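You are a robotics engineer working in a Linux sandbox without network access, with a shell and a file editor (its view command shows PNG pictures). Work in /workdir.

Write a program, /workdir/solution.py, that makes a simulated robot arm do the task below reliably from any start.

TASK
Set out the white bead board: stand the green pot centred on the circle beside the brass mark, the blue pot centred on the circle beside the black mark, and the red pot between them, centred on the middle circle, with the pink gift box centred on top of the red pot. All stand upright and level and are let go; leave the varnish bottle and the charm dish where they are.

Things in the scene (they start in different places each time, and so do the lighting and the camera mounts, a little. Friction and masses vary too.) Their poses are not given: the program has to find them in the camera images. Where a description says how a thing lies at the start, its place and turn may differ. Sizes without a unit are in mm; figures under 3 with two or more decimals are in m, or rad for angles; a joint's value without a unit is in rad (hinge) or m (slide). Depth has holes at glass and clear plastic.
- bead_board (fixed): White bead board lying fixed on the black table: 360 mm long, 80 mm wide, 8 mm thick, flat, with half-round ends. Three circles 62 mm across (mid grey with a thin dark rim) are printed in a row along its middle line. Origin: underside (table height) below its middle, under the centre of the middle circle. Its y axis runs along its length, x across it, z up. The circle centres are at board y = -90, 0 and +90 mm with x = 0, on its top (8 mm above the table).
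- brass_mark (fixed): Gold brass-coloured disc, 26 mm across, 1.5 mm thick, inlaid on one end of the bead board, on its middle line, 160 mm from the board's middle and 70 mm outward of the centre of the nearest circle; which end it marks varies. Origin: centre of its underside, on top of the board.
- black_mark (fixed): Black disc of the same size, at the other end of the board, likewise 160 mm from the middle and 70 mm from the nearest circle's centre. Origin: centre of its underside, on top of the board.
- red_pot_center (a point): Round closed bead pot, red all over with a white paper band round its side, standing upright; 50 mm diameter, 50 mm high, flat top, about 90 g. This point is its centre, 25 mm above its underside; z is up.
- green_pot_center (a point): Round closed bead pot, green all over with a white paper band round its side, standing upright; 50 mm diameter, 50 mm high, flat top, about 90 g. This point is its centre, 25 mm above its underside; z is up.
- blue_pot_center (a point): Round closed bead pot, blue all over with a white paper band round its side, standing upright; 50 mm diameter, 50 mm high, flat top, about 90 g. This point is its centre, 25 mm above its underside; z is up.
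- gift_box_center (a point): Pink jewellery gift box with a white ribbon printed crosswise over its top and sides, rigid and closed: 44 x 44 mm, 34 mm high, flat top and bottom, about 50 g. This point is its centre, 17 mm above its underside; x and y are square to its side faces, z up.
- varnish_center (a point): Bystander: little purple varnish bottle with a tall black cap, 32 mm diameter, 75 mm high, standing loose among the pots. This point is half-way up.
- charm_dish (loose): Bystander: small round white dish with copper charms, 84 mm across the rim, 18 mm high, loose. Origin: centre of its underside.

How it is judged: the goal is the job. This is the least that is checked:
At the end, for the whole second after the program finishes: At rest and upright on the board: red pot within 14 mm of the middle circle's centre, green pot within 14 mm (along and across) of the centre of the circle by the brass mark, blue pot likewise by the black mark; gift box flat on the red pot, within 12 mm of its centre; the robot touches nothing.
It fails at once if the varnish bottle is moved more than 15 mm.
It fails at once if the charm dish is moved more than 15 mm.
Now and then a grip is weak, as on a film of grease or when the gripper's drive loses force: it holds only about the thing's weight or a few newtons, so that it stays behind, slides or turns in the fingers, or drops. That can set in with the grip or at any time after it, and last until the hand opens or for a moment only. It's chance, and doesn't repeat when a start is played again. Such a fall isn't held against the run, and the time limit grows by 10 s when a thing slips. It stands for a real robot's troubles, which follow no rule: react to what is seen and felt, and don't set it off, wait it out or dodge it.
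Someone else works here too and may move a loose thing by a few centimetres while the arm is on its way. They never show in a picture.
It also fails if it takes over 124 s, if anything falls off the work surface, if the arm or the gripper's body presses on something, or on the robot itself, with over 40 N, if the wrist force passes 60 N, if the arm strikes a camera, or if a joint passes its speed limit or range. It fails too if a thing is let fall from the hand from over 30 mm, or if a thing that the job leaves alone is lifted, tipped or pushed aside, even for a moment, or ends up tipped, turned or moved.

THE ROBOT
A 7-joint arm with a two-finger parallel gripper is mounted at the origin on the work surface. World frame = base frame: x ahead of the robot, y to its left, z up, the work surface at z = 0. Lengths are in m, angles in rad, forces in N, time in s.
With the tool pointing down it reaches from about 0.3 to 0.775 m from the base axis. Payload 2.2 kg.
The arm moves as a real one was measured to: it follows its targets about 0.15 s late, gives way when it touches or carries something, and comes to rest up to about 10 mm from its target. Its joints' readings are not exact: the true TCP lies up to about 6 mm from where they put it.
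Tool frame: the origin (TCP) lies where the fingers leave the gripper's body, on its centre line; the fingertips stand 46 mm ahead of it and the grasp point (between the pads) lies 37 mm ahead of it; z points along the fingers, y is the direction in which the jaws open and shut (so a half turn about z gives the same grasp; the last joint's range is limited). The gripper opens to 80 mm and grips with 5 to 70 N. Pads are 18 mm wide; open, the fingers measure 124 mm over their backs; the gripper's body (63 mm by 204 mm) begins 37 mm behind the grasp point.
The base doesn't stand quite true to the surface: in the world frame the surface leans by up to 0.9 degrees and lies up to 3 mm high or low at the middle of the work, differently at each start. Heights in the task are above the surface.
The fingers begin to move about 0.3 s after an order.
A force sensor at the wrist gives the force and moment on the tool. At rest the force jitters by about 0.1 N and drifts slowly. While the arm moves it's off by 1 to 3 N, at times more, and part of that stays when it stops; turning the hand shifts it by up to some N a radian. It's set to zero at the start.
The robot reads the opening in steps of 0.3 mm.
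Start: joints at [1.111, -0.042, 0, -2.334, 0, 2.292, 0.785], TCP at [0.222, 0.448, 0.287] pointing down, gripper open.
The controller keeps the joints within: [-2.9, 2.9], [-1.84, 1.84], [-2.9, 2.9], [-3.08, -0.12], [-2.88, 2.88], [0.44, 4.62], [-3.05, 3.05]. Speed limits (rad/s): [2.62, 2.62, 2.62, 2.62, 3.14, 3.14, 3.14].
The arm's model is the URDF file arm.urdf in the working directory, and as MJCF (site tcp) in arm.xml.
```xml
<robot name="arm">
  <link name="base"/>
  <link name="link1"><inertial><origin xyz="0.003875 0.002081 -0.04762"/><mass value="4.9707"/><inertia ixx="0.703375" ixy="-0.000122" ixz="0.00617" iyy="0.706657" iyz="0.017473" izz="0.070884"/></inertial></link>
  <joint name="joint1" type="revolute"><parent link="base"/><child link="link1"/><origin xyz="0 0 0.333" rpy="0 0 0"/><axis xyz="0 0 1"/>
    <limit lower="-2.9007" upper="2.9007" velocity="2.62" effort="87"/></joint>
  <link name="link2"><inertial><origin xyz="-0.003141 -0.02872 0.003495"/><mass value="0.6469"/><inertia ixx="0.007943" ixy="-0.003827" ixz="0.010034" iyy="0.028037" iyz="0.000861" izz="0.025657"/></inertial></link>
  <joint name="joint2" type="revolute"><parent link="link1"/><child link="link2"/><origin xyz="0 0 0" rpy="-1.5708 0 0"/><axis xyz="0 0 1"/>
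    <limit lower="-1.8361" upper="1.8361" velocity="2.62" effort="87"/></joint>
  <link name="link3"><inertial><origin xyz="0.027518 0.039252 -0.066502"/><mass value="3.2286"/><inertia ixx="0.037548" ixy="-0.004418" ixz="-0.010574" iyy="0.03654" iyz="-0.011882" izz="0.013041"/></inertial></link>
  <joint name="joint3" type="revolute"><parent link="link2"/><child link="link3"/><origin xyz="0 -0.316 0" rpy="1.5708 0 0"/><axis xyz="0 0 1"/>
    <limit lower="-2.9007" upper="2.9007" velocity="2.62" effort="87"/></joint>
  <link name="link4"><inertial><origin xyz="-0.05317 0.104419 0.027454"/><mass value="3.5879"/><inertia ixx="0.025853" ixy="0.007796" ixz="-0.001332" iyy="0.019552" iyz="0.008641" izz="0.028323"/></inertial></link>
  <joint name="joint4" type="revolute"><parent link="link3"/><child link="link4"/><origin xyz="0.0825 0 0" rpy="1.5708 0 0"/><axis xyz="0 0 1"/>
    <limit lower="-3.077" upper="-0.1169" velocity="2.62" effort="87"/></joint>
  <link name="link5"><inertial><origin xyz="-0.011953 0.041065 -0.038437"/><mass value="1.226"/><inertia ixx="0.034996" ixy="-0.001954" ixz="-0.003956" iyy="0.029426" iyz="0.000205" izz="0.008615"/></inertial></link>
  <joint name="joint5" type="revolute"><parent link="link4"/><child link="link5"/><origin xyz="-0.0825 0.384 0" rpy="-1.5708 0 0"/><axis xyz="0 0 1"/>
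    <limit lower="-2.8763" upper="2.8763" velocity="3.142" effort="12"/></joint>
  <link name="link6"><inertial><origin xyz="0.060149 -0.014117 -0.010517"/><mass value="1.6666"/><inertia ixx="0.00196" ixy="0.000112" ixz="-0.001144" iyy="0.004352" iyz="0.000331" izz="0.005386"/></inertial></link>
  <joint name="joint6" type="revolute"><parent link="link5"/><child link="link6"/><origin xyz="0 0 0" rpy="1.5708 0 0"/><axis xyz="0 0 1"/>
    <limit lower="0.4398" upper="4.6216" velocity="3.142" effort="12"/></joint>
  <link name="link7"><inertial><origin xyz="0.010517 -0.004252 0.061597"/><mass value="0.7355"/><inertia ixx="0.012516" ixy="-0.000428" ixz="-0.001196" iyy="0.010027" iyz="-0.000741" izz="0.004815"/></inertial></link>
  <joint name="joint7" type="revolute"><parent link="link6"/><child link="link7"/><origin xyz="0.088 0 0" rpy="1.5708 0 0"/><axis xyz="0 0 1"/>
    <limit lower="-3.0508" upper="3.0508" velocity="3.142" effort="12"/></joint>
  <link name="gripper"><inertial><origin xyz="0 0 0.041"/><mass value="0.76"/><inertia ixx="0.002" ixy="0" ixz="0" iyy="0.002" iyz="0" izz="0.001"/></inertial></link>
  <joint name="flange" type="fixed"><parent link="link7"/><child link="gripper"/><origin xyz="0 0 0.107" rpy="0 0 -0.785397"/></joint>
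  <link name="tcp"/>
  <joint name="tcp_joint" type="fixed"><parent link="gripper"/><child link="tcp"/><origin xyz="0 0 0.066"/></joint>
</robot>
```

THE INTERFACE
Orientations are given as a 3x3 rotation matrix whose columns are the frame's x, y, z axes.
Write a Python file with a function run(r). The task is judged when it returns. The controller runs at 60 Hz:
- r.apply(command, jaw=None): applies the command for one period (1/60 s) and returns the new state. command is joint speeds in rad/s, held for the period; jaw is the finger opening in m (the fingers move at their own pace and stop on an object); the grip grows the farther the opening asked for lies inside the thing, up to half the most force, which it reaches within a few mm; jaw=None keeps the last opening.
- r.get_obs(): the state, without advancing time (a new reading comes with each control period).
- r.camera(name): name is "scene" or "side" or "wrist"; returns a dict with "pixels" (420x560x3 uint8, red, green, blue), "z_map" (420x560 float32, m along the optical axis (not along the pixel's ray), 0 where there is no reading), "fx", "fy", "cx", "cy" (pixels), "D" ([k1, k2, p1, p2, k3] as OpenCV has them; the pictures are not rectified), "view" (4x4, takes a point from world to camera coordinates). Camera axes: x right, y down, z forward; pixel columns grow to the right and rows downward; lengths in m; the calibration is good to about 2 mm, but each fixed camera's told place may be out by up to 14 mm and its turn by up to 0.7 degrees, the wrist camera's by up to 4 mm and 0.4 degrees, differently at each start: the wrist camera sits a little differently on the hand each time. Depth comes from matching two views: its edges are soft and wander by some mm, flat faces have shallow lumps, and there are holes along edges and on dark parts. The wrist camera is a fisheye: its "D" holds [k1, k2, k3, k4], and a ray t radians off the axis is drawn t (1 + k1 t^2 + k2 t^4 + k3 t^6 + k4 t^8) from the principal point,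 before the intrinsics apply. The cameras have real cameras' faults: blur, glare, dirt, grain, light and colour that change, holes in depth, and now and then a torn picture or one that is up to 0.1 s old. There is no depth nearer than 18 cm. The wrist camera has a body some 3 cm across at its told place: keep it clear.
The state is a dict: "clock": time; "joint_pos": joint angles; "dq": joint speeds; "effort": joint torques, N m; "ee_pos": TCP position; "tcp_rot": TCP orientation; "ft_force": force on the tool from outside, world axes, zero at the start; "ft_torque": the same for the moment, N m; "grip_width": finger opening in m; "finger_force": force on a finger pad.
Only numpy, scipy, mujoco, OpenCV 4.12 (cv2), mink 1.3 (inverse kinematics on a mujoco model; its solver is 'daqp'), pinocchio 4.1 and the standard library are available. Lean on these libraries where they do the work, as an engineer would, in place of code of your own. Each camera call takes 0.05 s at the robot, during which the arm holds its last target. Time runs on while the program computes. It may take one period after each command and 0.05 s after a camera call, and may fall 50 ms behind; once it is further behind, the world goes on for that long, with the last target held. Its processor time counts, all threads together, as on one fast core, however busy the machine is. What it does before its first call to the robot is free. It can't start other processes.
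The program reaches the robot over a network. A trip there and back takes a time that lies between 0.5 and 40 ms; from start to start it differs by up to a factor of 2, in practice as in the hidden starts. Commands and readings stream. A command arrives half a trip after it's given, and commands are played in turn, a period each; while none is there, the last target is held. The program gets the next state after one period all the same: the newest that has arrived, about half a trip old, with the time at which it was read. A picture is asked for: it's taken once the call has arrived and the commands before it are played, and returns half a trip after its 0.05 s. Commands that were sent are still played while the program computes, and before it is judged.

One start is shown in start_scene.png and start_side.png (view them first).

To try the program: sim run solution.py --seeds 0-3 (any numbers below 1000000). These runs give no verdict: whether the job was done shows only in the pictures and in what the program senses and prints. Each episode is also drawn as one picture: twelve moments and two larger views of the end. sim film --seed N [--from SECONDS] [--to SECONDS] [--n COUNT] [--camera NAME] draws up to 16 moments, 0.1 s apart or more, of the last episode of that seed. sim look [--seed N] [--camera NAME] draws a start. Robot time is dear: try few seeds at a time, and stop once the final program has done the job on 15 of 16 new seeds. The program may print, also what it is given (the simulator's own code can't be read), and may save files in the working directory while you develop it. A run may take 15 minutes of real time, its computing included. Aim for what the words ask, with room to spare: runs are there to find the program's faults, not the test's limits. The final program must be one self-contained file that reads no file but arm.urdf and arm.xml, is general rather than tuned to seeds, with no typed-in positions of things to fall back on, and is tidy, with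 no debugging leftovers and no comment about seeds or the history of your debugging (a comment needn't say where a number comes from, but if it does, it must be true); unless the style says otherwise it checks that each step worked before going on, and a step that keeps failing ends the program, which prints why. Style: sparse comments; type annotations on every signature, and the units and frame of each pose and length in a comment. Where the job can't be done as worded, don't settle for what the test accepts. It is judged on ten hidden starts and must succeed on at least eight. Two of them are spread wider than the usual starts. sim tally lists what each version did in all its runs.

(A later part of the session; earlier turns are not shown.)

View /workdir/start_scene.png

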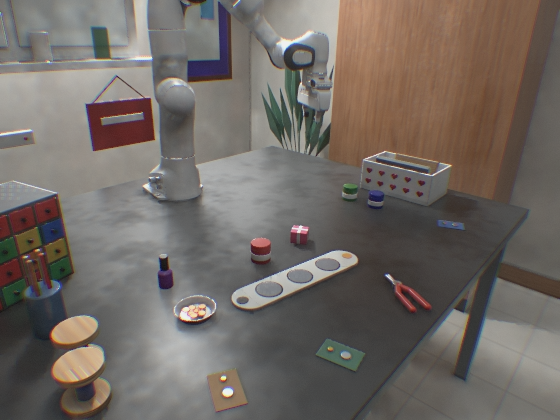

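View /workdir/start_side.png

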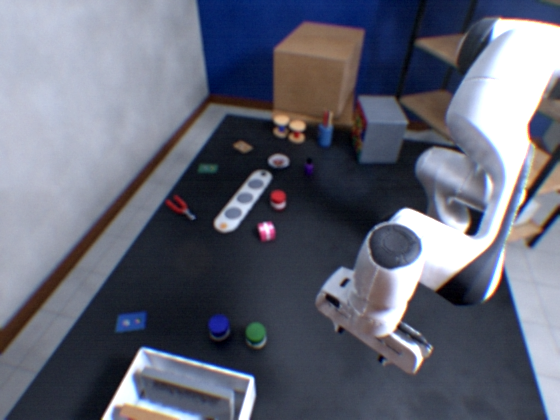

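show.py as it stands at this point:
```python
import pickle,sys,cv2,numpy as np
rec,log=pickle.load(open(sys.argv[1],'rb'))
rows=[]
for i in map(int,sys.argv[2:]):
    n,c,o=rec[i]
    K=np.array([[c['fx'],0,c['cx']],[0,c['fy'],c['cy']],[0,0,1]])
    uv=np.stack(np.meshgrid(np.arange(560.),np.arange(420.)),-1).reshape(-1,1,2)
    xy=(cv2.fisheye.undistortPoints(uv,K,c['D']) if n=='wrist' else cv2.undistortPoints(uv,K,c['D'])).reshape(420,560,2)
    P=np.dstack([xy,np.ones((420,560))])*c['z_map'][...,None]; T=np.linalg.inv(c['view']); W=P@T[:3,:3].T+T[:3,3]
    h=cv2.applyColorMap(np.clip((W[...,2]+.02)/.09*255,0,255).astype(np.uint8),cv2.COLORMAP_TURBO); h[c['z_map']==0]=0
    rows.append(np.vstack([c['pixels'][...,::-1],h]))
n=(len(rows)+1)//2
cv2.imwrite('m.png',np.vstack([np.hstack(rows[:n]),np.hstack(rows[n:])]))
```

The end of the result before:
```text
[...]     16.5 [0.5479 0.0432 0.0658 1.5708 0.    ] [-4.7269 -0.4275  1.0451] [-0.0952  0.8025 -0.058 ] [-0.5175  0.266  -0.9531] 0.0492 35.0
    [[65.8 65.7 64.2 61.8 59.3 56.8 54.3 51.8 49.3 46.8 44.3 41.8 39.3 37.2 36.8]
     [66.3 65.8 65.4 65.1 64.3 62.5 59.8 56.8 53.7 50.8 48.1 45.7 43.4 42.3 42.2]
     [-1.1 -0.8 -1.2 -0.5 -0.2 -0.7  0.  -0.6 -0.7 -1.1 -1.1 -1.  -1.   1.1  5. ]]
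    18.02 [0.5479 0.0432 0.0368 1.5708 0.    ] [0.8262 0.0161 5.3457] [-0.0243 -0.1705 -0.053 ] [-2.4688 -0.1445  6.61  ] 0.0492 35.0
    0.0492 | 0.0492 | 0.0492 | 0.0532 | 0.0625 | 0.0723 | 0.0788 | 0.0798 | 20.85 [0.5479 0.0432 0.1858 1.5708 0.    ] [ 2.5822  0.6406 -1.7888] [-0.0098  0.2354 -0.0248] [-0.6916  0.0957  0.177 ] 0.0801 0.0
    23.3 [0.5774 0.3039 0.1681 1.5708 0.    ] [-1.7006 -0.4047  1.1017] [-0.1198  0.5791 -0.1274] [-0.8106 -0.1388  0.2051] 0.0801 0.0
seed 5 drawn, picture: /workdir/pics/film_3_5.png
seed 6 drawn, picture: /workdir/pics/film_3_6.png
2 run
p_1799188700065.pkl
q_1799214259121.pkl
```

```bash
cd /workdir; python3 show.py data/q_*.pkl 1 2 4 5 8 11 12 15; python3 -c "
import cv2;i=cv2.imread('m.png');cv2.imwrite('m.png',cv2.resize(i,None,fx=.85,fy=.85,interpolation=cv2.INTER_AREA))
import pickle,numpy as np,glob
np.set_printoptions(precision=1,suppress=True,linewidth=200)
rec,log=pickle.load(open(glob.glob('data/p_*')[0],'rb'))
q=np.array([l[0] for l in log]);m=np.array([l[1]['joint_pos'] for l in log]);e=np.array([l[1]['effort'] for l in log])
print(np.hstack([np.gradient(q,axis=0)*6000,(m-q)*1e3,e])[140:450:8])"
```

View /workdir/m.png

```text
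[[  0.    0.    0.    0.    0.    0.    0.   17.7  11.2 -18.3  -2.9  -0.   23.3 -13.9  -0.9 -26.6   0.6  23.    0.6   1.8   0.4]
 [ -0.1  -0.    0.   -0.    0.    0.   -0.1  17.7  11.2 -18.3  -2.9  -0.   23.3 -13.8  -0.9 -26.6   0.6  23.1   0.6   1.8   0.4]
 [ -6.5  -1.4   0.   -1.5   0.    0.1  -6.5  21.1  12.  -18.3  -2.1  -0.   23.2 -10.4  -1.  -26.6   0.6  23.1   0.6   1.8   0.4]
 [-19.2  -4.2   0.   -4.4   0.    0.2 -19.2  36.2  15.6 -18.3   1.7  -0.   22.8   6.3  -1.7 -26.7  -0.1  23.    0.5   1.8   0.2]
 [-34.   -7.3   0.   -7.8   0.    0.4 -34.   60.3  23.1 -18.3   9.8  -0.   21.2  41.8  -2.5 -27.   -1.   22.6   0.2   1.8  -0.4]
 [-47.2 -10.2   0.  -10.8   0.    0.6 -47.2  84.4  33.3 -18.3  22.2  -0.   16.6  79.6  -2.9 -27.1  -1.8  21.8   0.1   1.8  -0.4]
 [-56.5 -12.2   0.  -12.9   0.    0.7 -56.5 101.5  43.1 -18.3  34.4  -0.   11.6 103.4  -2.4 -27.   -2.   21.5   0.1   1.8  -0.4]
 [-60.3 -13.    0.  -13.8   0.    0.7 -60.3 110.5  49.4 -18.8  40.8  -0.    9.  116.2  -1.9 -26.7  -1.7  21.6   0.    1.8  -0.4]
 [-58.  -12.5   0.  -13.2   0.    0.7 -58.  111.8  51.5 -20.3  42.8  -0.    7.8 118.7  -1.3 -26.   -1.1  21.6   0.1   1.8  -0.4]
 [-50.  -10.8   0.  -11.4   0.    0.6 -50.  104.   49.9 -21.2  41.5  -0.    6.9 111.1  -0.7 -25.2  -0.6  21.6   0.1   1.8  -0.4]
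 [-37.5  -8.1   0.   -8.6   0.    0.5 -37.5  87.8  45.4 -21.3  37.   -0.    6.2  94.6  -0.1 -24.5   0.   21.7   0.1   1.9  -0.4]
 [-22.9  -4.9   0.   -5.2   0.    0.3 -22.9  66.4  38.8 -21.3  30.5  -0.    5.7  71.8   0.2 -23.8   0.7  21.7   0.2   1.9  -0.3]
 [ -9.3  -2.    0.   -2.1   0.    0.1  -9.3  44.1  31.4 -21.3  23.2  -0.    5.4  47.2   0.4 -23.3   1.3  21.8   0.3   2.   -0.4]
 [ -0.8  -0.2   0.   -0.2   0.    0.   -0.8  26.7  25.  -21.3  16.9  -0.    5.3  26.9   0.2 -23.    1.6  21.8   0.3   2.1  -0.3]
 [  0.    0.    0.    0.    0.    0.    0.   19.7  21.6 -20.4  13.7  -0.    5.3  17.9  -0.3 -23.    1.2  21.8   0.3   2.1  -0.3]
 [  0.    0.    0.    0.    0.    0.    0.   19.4  21.2 -17.7  13.1  -0.    5.3  17.5  -0.9 -23.    0.5  21.8   0.4   2.1  -0.3]
 [  0.    0.    0.    0.    0.    0.    0.   19.4  21.2 -16.6  13.1  -0.    5.3  17.5  -1.  -23.1   0.6  21.8   0.3   2.1  -0.3]
 [  0.    0.    0.    0.    0.    0.    0.   19.3  21.2 -16.6  13.1  -0.    5.3  17.5  -0.9 -23.    0.5  21.8   0.3   2.2  -0.4]
 [  0.    0.    0.    0.    0.    0.    0.   19.2  21.2 -16.6  13.1  -0.    5.3  17.5  -0.9 -23.    0.6  21.8   0.3   2.1  -0.4]
 [  0.    0.    0.    0.    0.    0.    0.   19.2  21.2 -16.6  13.1  -0.    5.3  17.5  -0.9 -23.    0.6  21.8   0.3   2.1  -0.4]
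 [ -1.8   0.2   0.    0.2  -0.   -0.   -1.8  19.7  21.1 -16.6  13.   -0.    5.3  18.   -0.9 -23.    0.6  21.8   0.3   2.1  -0.4]
 [-10.2   1.1   0.    1.1  -0.   -0.  -10.2  27.   20.4 -16.6  12.2  -0.    5.4  25.4  -1.2 -23.    0.4  21.8   0.3   2.1  -0.4]
 [-22.    2.3   0.    2.3  -0.   -0.1 -22.   43.8  18.1 -16.6  10.   -0.    5.4  42.8  -1.9 -23.   -0.4  21.9   0.2   2.2  -0.4]
 [-33.9   3.5   0.    3.6  -0.   -0.1 -33.9  63.9  14.3 -16.6   6.   -0.    5.5  64.1  -2.3 -22.9  -1.1  22.2   0.1   2.3  -0.4]
 [-43.5   4.5   0.    4.6  -0.   -0.1 -43.5  80.9   8.9 -16.6   0.5  -0.    5.7  83.3  -2.2 -22.7  -1.4  22.6   0.1   2.4  -0.4]
 [-49.    5.1   0.    5.2  -0.   -0.1 -49.   92.3   2.5 -16.6  -6.1  -0.    5.8  97.1  -1.9 -22.4  -1.5  23.1   0.1   2.5  -0.4]
 [-49.6   5.1   0.    5.3  -0.   -0.1 -49.6  96.6  -4.4 -16.7 -12.1  -0.    6.  103.4  -1.5 -21.8  -1.4  23.2   0.1   2.6  -0.4]
 [-45.3   4.7   0.    4.8  -0.   -0.1 -45.3  93.2 -11.  -16.8 -16.   -0.    6.2 101.2  -1.1 -21.1  -1.   23.1   0.    2.5  -0.4]
 [-36.6   3.8   0.    3.9  -0.   -0.1 -36.6  82.4 -16.7 -16.9 -19.1  -0.    6.3  90.8  -0.6 -20.4  -0.5  23.1   0.2   2.5  -0.4]
 [-25.1   2.6   0.    2.7  -0.   -0.1 -25.1  65.9 -19.8 -16.9 -20.6  -0.    6.4  73.8  -0.2 -20.3   0.1  23.1   0.2   2.5  -0.3]
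 [-13.    1.3   0.    1.4  -0.   -0.  -13.   47.  -18.7 -16.9 -19.6  -0.    6.5  53.4   0.1 -20.6   0.6  23.2   0.2   2.6  -0.3]
 [ -3.4   0.4   0.    0.4  -0.   -0.   -3.4  29.6 -15.8 -16.9 -17.2  -0.    6.5  33.9   0.1 -20.8   1.   23.2   0.3   2.6  -0.3]
 [  0.    0.    0.    0.    0.    0.    0.   19.  -13.5 -16.9 -15.3  -0.    6.5  20.9  -0.2 -20.9   1.1  23.2   0.3   2.6  -0.4]
 [  0.    0.    0.    0.    0.    0.    0.   17.8 -13.  -16.5 -14.7  -0.    6.5  18.   -0.6 -20.9   0.8  23.2   0.4   2.5  -0.4]
 [  0.    0.    0.    0.    0.    0.    0.   17.8 -13.  -15.2 -14.7  -0.    6.5  18.   -0.8 -20.9   0.5  23.2   0.3   2.5  -0.4]
 [  0.    0.    0.    0.    0.    0.    0.   17.8 -13.  -15.  -14.7  -0.    6.5  18.   -0.8 -20.9   0.6  23.2   0.3   2.5  -0.4]
 [  0.    0.    0.    0.    0.    0.    0.   17.8 -13.  -15.  -14.7  -0.    6.5  18.   -0.8 -20.8   0.6  23.2   0.3   2.6  -0.4]
 [  0.    0.    0.    0.    0.    0.    0.   17.8 -13.  -15.  -14.7  -0.    6.5  18.   -0.8 -20.9   0.6  23.2   0.3   2.6  -0.4]
 [  0.1   0.1   0.    0.   -0.    0.1   0.1  17.8 -13.  -15.  -14.7  -0.    6.5  18.   -0.8 -20.9   0.6  23.2   0.3   2.5  -0.4]]
```

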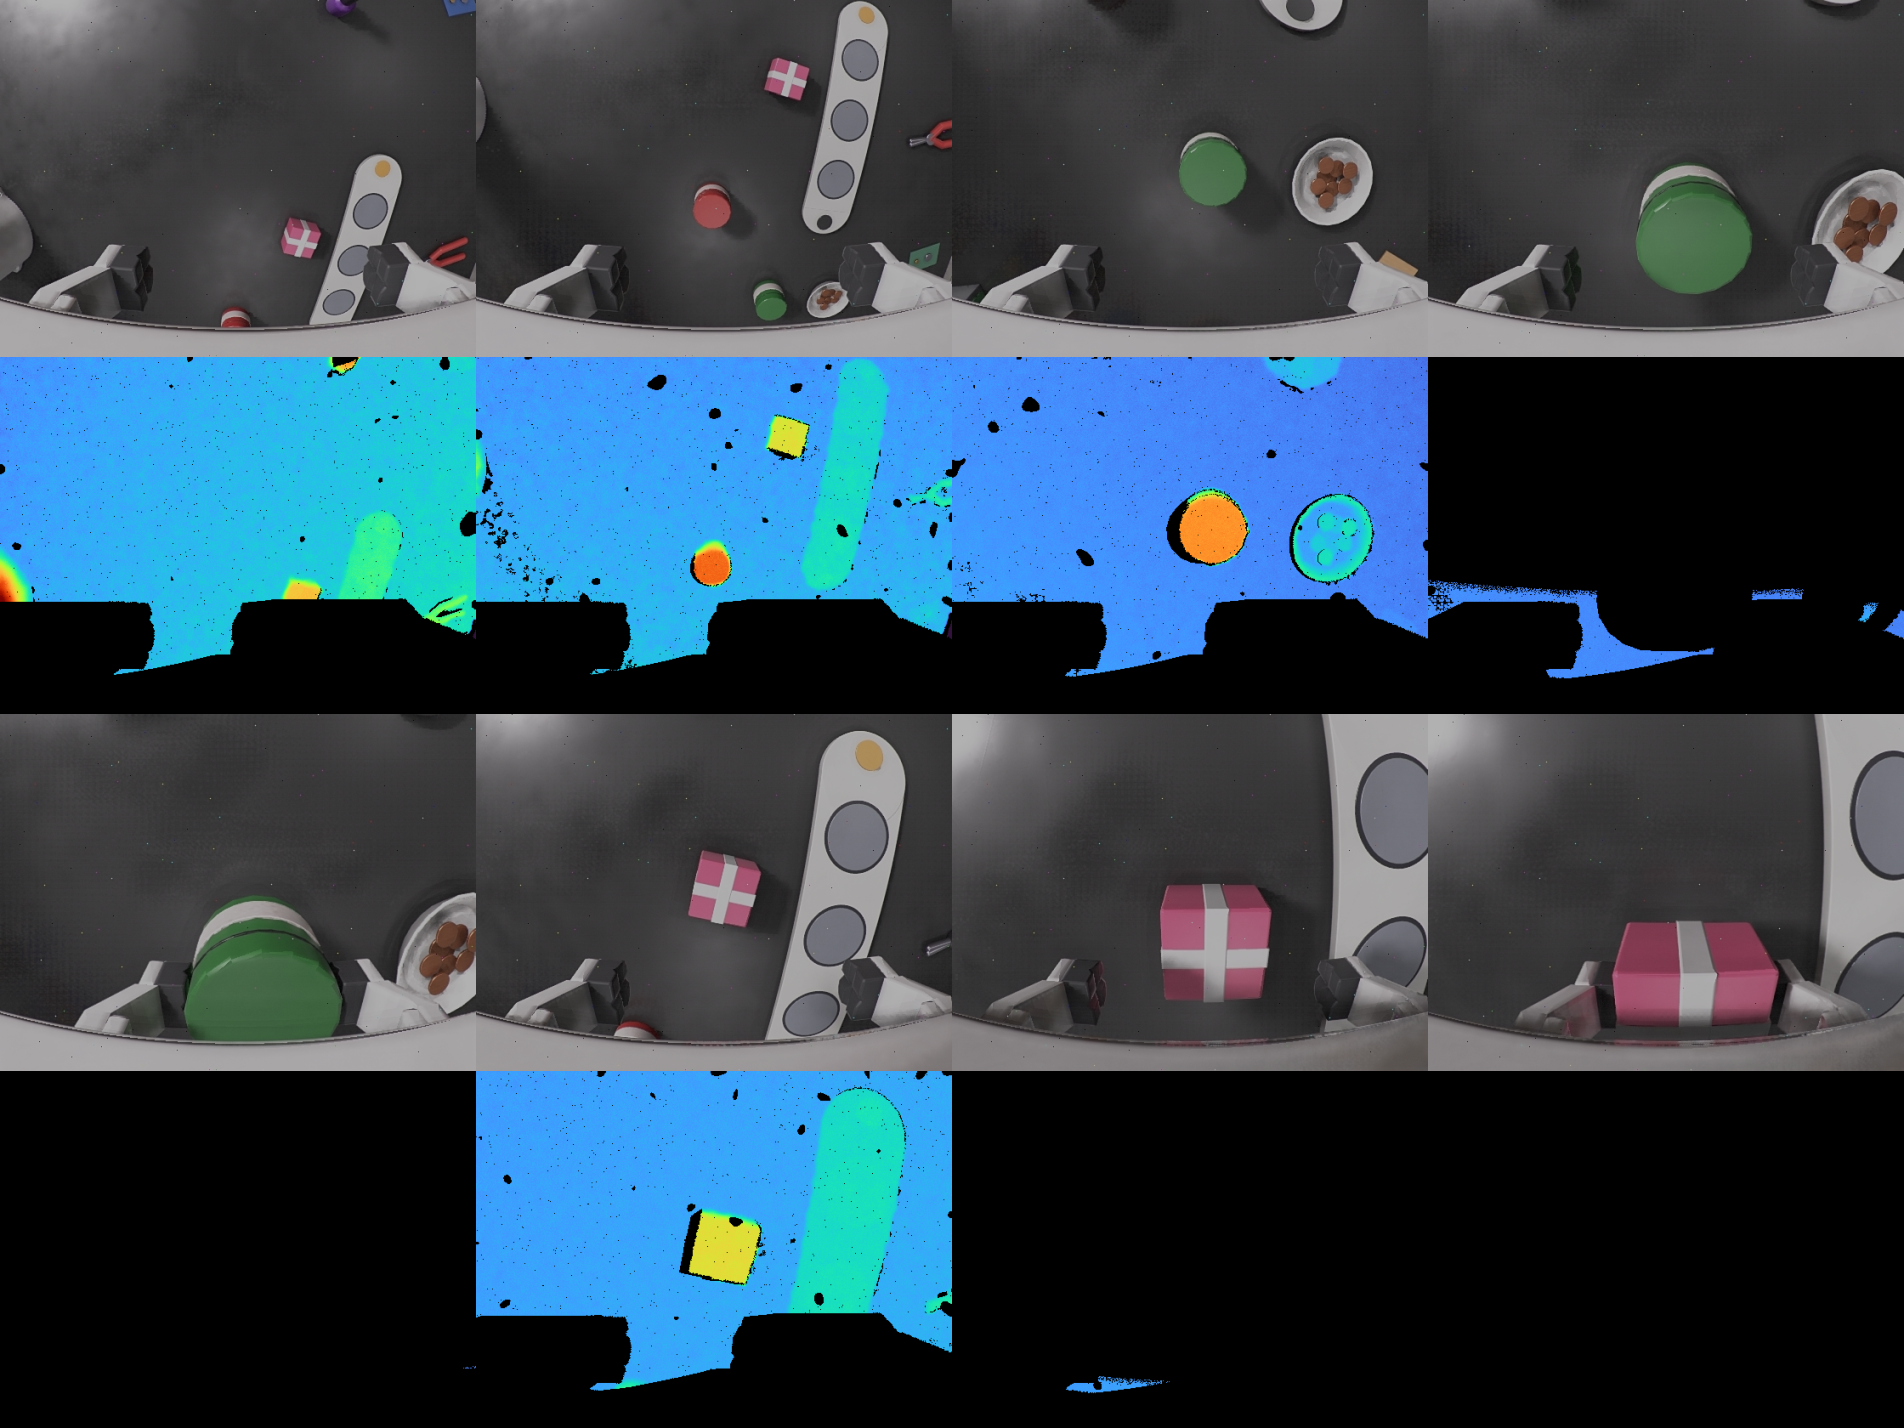

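```bash
cd /workdir; cat > armsim.py <<'E'
import mujoco,numpy as np,pickle,glob
from collections import deque
class Fake:
    def __init__(s,fr,delay=2,q0=(1.111,-0.042,0,-2.334,0,2.292,0.785),damp=None,obsdelay=1):
        s.m=m=mujoco.MjModel.from_xml_path('arm.xml'); m.opt.gravity[:]=0; m.opt.timestep=1/600; m.dof_frictionloss[:]=fr; m.dof_solimp[:,:2]=.9999; m.dof_solref[:,0]=.004
        if damp is not None: m.dof_damping[:]=damp
        s.d=mujoco.MjData(m); s.d.qpos[:]=q0; s.t=np.array(q0,float); s.buf=deque([s.t]*(delay+1),maxlen=delay+1); mujoco.mj_forward(m,s.d); s.ob=deque([s.o()]*(obsdelay+1),maxlen=obsdelay+1)
    def o(s): d=s.d; return dict(clock=d.time,joint_pos=d.qpos.copy(),dq=d.qvel.copy(),ee_pos=d.site_xpos[0].copy(),tcp_rot=d.site_xmat[0].reshape(3,3).copy(),ft_force=np.zeros(3))
    def get_obs(s): return s.ob[0]
    def apply(s,v,jaw=None):
        s.t=s.t+v/60; s.buf.append(s.t); J=np.zeros((6,7)); mujoco.mj_jacSite(s.m,s.d,J[:3],J[3:],0)
        K=np.diag([40,30,50,25,35,25,10.])+J.T@np.diag([750]*3+[15]*3)@J; D=np.diag([4,6,5,5,3,2,1.])+J.T@np.diag([37]*3+[2]*3)@J
        for i in range(10):
            s.d.qfrc_applied[:]=K@(s.buf[0]-s.d.qpos)-D@s.d.qvel; mujoco.mj_step(s.m,s.d)
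        s.ob.append(s.o()); return s.ob[0]
if __name__=='__main__':
    from scipy.optimize import least_squares
    np.set_printoptions(precision=3,suppress=True)
    rec,log=pickle.load(open(glob.glob('data/p_*')[0],'rb'))
    q0=rec[0][2]['joint_pos'];q=np.array([q0]+[l[0] for l in log]);M=np.array([l[1]['joint_pos'] for l in log]);V=np.diff(q,axis=0)*60
    for dl in (0,1,2):
        def f(x):
            s=Fake(x[:7],dl,q0,x[7:],0); return (np.array([s.apply(v)['joint_pos'] for v in V])-M).ravel()*1e3
        r=least_squares(f,[1.1,1.1,1,1.1,.7,.5,.4]+[.2]*7,bounds=(0,9),diff_step=.03,max_nfev=12); print(dl,r.x,r.fun.reshape(-1,7).std(0))
    for fn in glob.glob('data/*.pkl'):
        n,c,o=pickle.load(open(fn,'rb'))[0][4];T=np.eye(4);T[:3,:3]=o['tcp_rot'];T[:3,3]=o['ee_pos']; print(np.linalg.inv(T)@np.linalg.inv(c['view']),c['fx'],c['D'])
E
python3 armsim.py
```

```bash
cd /workdir; rm pics/look*; for s in $(seq 10 25); do sim look --seed $s >/dev/null; done; python3 -c "
import cv2,numpy as np,glob,os
f=sorted(glob.glob('pics/look_*'),key=lambda s:int(s[10:-4]))
ims=[cv2.putText(cv2.imread(x)[120:360,60:500].copy(),str(10+i),(5,20),0,.7,(0,255,255),2) for i,x in enumerate(f)]
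cv2.imwrite('m.png',np.vstack([np.hstack(ims[i:i+4]) for i in range(0,16,4)]))"
```

View /workdir/m.png

```text
0 [0.938 1.47  0.839 0.413 1.956 0.974 0.328 5.947 8.953 0.    3.083 8.813
 5.512 2.406] [12.314  2.725 10.629  2.542  0.014  2.276 11.471]
1 [0.829 1.482 0.94  0.426 1.93  0.963 0.342 5.526 7.389 0.    2.37  7.825
 4.67  1.991] [10.284  2.224  8.508  2.288  0.011  1.92   9.263]
2 [0.803 1.514 0.952 0.422 8.969 0.961 0.352 4.835 5.608 0.001 2.293 0.794
 3.827 1.587] [8.066 1.824 6.558 2.028 0.004 1.63  7.152]
[[ 0.001 -0.952 -0.307  0.066]
 [ 1.     0.001 -0.001 -0.007]
 [ 0.001 -0.307  0.952 -0.045]
 [ 0.     0.     0.     1.   ]] 366.8875 [-0.012  0.     0.     0.   ]
[[ 0.001 -0.952 -0.307  0.066]
 [ 1.     0.001 -0.001 -0.007]
 [ 0.001 -0.307  0.952 -0.045]
 [ 0.     0.     0.     1.   ]] 366.8875 [-0.012  0.     0.     0.   ]
```

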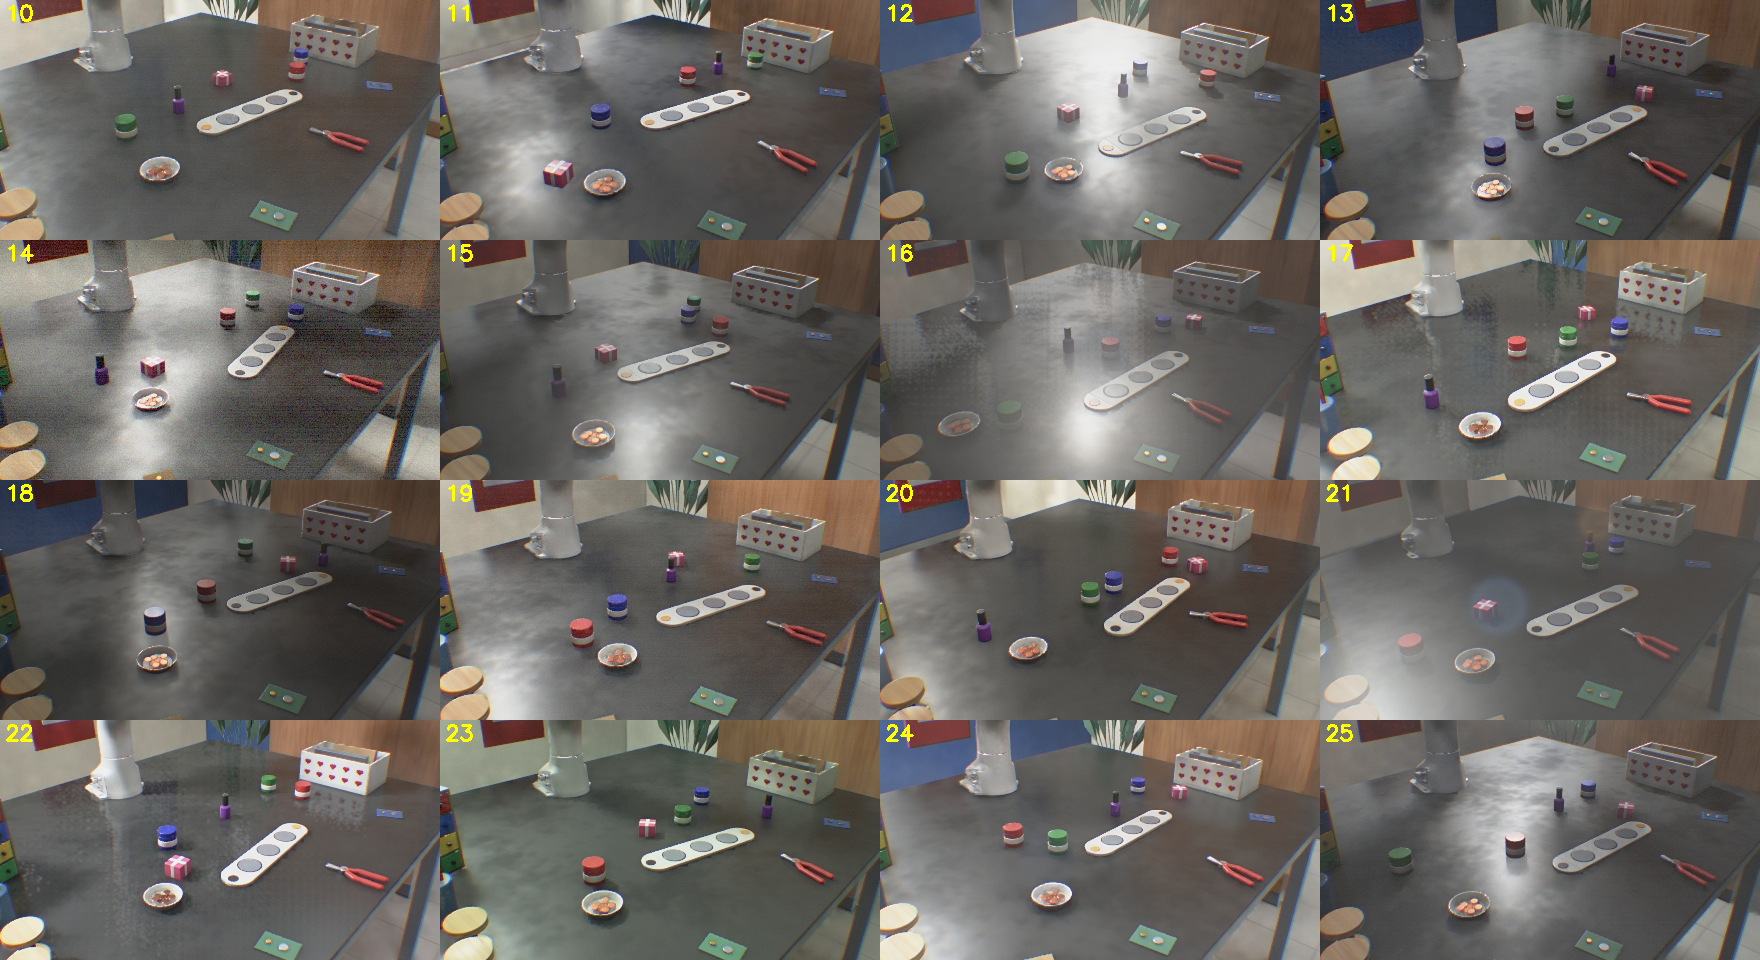

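```bash
cd /workdir; sed -i 's/for dl in (0,1,2)/for dl in (4,5,6)/' armsim.py; python3 armsim.py | head -6
```

```text
4 [0.82  1.575 0.935 0.396 6.617 0.977 0.367 3.254 2.238 0.005 2.75  3.803
 2.078 0.791] [3.543 1.412 2.615 1.649 0.003 1.194 3.267]
5 [0.96  1.609 0.812 0.385 8.961 0.982 0.37  2.088 0.548 0.002 2.873 0.
 1.257 0.402] [1.138 1.525 0.751 1.572 0.004 1.072 1.513]
6 [1.137 1.573 0.634 0.409 3.547 0.965 0.377 0.888 0.    2.755 1.824 0.624
 0.66  0.007] [1.471 1.883 1.205 1.558 0.003 0.831 0.708]
```

```bash
cd /workdir; cat > tune.py <<'E'
exec(open('parts/a_head.py').read()+open('parts/b_arm.py').read())
from armsim import Fake
np.set_printoptions(precision=1,suppress=True,linewidth=200)
KQ=np.array([40,30,50,25,35,25,10.]); KX=np.array([750]*3+[15]*3); FR=np.array([1.0,1.4,.7,.6,.7,.8,.37])
class A(Arm):
    mode='none'; g=2; ff=0; leak=0; LAG_STEPS=11
    def step(s,trimming=True,jaw=None):
        if not hasattr(s,'tau'): s.tau=np.zeros(7); s.sg=np.zeros(7); s.c=np.zeros(6)
        s.config.update(s.planned); J=np.zeros((6,7)); mujoco.mj_jacSite(s.config.model,s.config.data,J[:3],J[3:],0)
        K=np.diag(KQ)+J.T@(KX[:,None]*J); e=s.recent[0]-s.state['joint_pos']
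        s.sg=np.clip(s.sg+(s.planned-s.recent[-1])/.002,-1,1)
        ff=np.linalg.solve(K,s.ff*FR*s.sg)
        if s.mode=='tau':
            if trimming: s.tau=np.clip(s.tau+DT*(s.g*np.diag(K)*e-s.leak*s.tau),-1.5*FR,1.5*FR)
            s.trim=ff+np.linalg.solve(K,s.tau)
        elif s.mode=='joint':
            if trimming: s.tau=np.clip(s.tau+DT*(s.g*e-s.leak*s.tau),-.04,.04)
            s.trim=ff+s.tau
        elif s.mode=='cart':
            if trimming: s.c[:3]=np.clip(s.c[:3]+DT*(s.g*J[:3]@e-s.leak*s.c[:3]),-.012,.012)
            s.trim=ff+np.linalg.pinv(J)@s.c
        else: s.trim=ff
        Arm.step(s,False,jaw)
def test(**k):
    E=[];T=[];R=[]
    for sd in range(4):
        rng=np.random.default_rng(sd)
        a=A(Fake(np.array([1.05,1.58,.75,.5,.9,.97,.37])*rng.uniform(.75,1.25,7),5,damp=[1.5,.3,1,2,.5,1,.2],obsdelay=sd%3)); a.__dict__.update(k)
        for i in range(4):
            p=rng.uniform([.38,-.3],[.65,.4]); y=rng.uniform(.8,2.3); e=[]
            for z,v,tol in((.18,.4,.004),(.075,.2,.002),(.035,.1,.0015),(.065,.1,.0015),(.035,.04,.0015)):
                a.move([hand_pose(p,z,y)],v); t=a.state['clock']; a.settle(tol,.6); T.append(a.state['clock']-t); e.append(np.linalg.norm(a.point()-a.pose[:3])*1e3)
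                R.append(np.degrees(Rotation.from_matrix(a.state['tcp_rot']@hand_rotation(a.pose).T).magnitude()))
            E.append(e)
    print(k,np.mean(E,0),np.max(E,0),round(np.mean(T),2),round(np.mean(R),2))
test(); test(ff=.8); test(ff=1)
for m in('joint','cart','tau'):
    for ff in(0,.85):
        for g,l in((1.5,0),(3.5,0),(3.5,1)): test(mode=m,ff=ff,g=g,leak=l)
E
python3 tune.py
```

```text
{} [2.4 2.2 3.5 4.  5.2] [4.8 3.2 4.8 5.5 6.4] 0.53 1.17
{'ff': 0.8} [2.7 2.9 1.5 1.4 0.9] [7.4 3.6 2.  2.  2.2] 0.48 0.47
{'ff': 1} [3.5 4.  2.4 2.6 1.1] [8.2 4.8 3.  3.2 1.7] 0.5 0.36
{'mode': 'joint', 'ff': 0, 'g': 1.5, 'leak': 0} [5.3 5.7 1.5 2.9 1.5] [8.5 8.2 2.3 4.3 2.4] 0.58 0.63
{'mode': 'joint', 'ff': 0, 'g': 3.5, 'leak': 0} [5.2 4.7 6.5 6.2 2.3] [8.6 7.1 9.  8.4 4.1] 0.6 0.5
{'mode': 'joint', 'ff': 0, 'g': 3.5, 'leak': 1} [3.9 3.2 4.8 4.1 0.7] [7.1 5.1 7.  5.6 1.5] 0.54 0.38
{'mode': 'joint', 'ff': 0.85, 'g': 1.5, 'leak': 0} [6.3 7.1 1.6 3.4 2.1] [10.6 11.9  2.8  4.9  3.6] 0.57 0.49
{'mode': 'joint', 'ff': 0.85, 'g': 3.5, 'leak': 0} [4.6 4.7 6.9 4.  0.6] [ 9.   6.9 11.2  8.3  1.2] 0.53 0.55
{'mode': 'joint', 'ff': 0.85, 'g': 3.5, 'leak': 1} [3.6 4.2 6.  4.6 0.9] [7.7 6.5 8.6 7.  1.3] 0.54 0.46
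{'mode': 'cart', 'ff': 0, 'g': 1.5, 'leak': 0} [5.3 5.2 1.3 2.7 1.7] [10.3  7.6  1.9  3.9  2.2] 0.57 1.12
{'mode': 'cart', 'ff': 0, 'g': 3.5, 'leak': 0} [5.2 4.1 6.4 6.2 1.1] [ 9.8  7.  10.   9.1  2.5] 0.54 0.98
{'mode': 'cart', 'ff': 0, 'g': 3.5, 'leak': 1} [3.9 2.6 4.6 3.7 0.8] [7.9 5.2 7.4 5.3 1.5] 0.53 1.03
{'mode': 'cart', 'ff': 0.85, 'g': 1.5, 'leak': 0} [6.1 7.3 1.5 3.4 1.9] [13.  11.5  2.9  5.   3.4] 0.56 0.39
{'mode': 'cart', 'ff': 0.85, 'g': 3.5, 'leak': 0} [4.4 4.2 6.8 4.  0.8] [ 9.3  7.  12.1  7.8  1.4] 0.53 0.48
{'mode': 'cart', 'ff': 0.85, 'g': 3.5, 'leak': 1} [3.7 3.6 5.7 4.6 0.9] [7.6 6.7 8.5 7.1 1.1] 0.53 0.44
{'mode': 'tau', 'ff': 0, 'g': 1.5, 'leak': 0} [3.2 1.9 2.5 2.6 2.1] [5.3 3.9 5.  3.6 3. ] 0.58 0.35
{'mode': 'tau', 'ff': 0, 'g': 3.5, 'leak': 0} [2.6 2.8 1.6 2.  2.6] [4.6 3.9 2.5 3.7 3.4] 0.59 0.44
{'mode': 'tau', 'ff': 0, 'g': 3.5, 'leak': 1} [2.6 2.7 1.7 1.9 2.6] [4.6 3.7 3.1 3.5 3.4] 0.58 0.4
{'mode': 'tau', 'ff': 0.85, 'g': 1.5, 'leak': 0} [3.  2.2 4.4 3.1 1.2] [5.4 5.5 8.  6.7 2.5] 0.56 0.49
{'mode': 'tau', 'ff': 0.85, 'g': 3.5, 'leak': 0} [2.1 1.4 1.8 2.5 5.1] [4.5 3.  4.  3.6 8. ] 0.58 0.57
{'mode': 'tau', 'ff': 0.85, 'g': 3.5, 'leak': 1} [2.  1.3 1.7 2.3 4. ] [3.6 3.2 3.7 3.4 6.6] 0.58 0.51
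```

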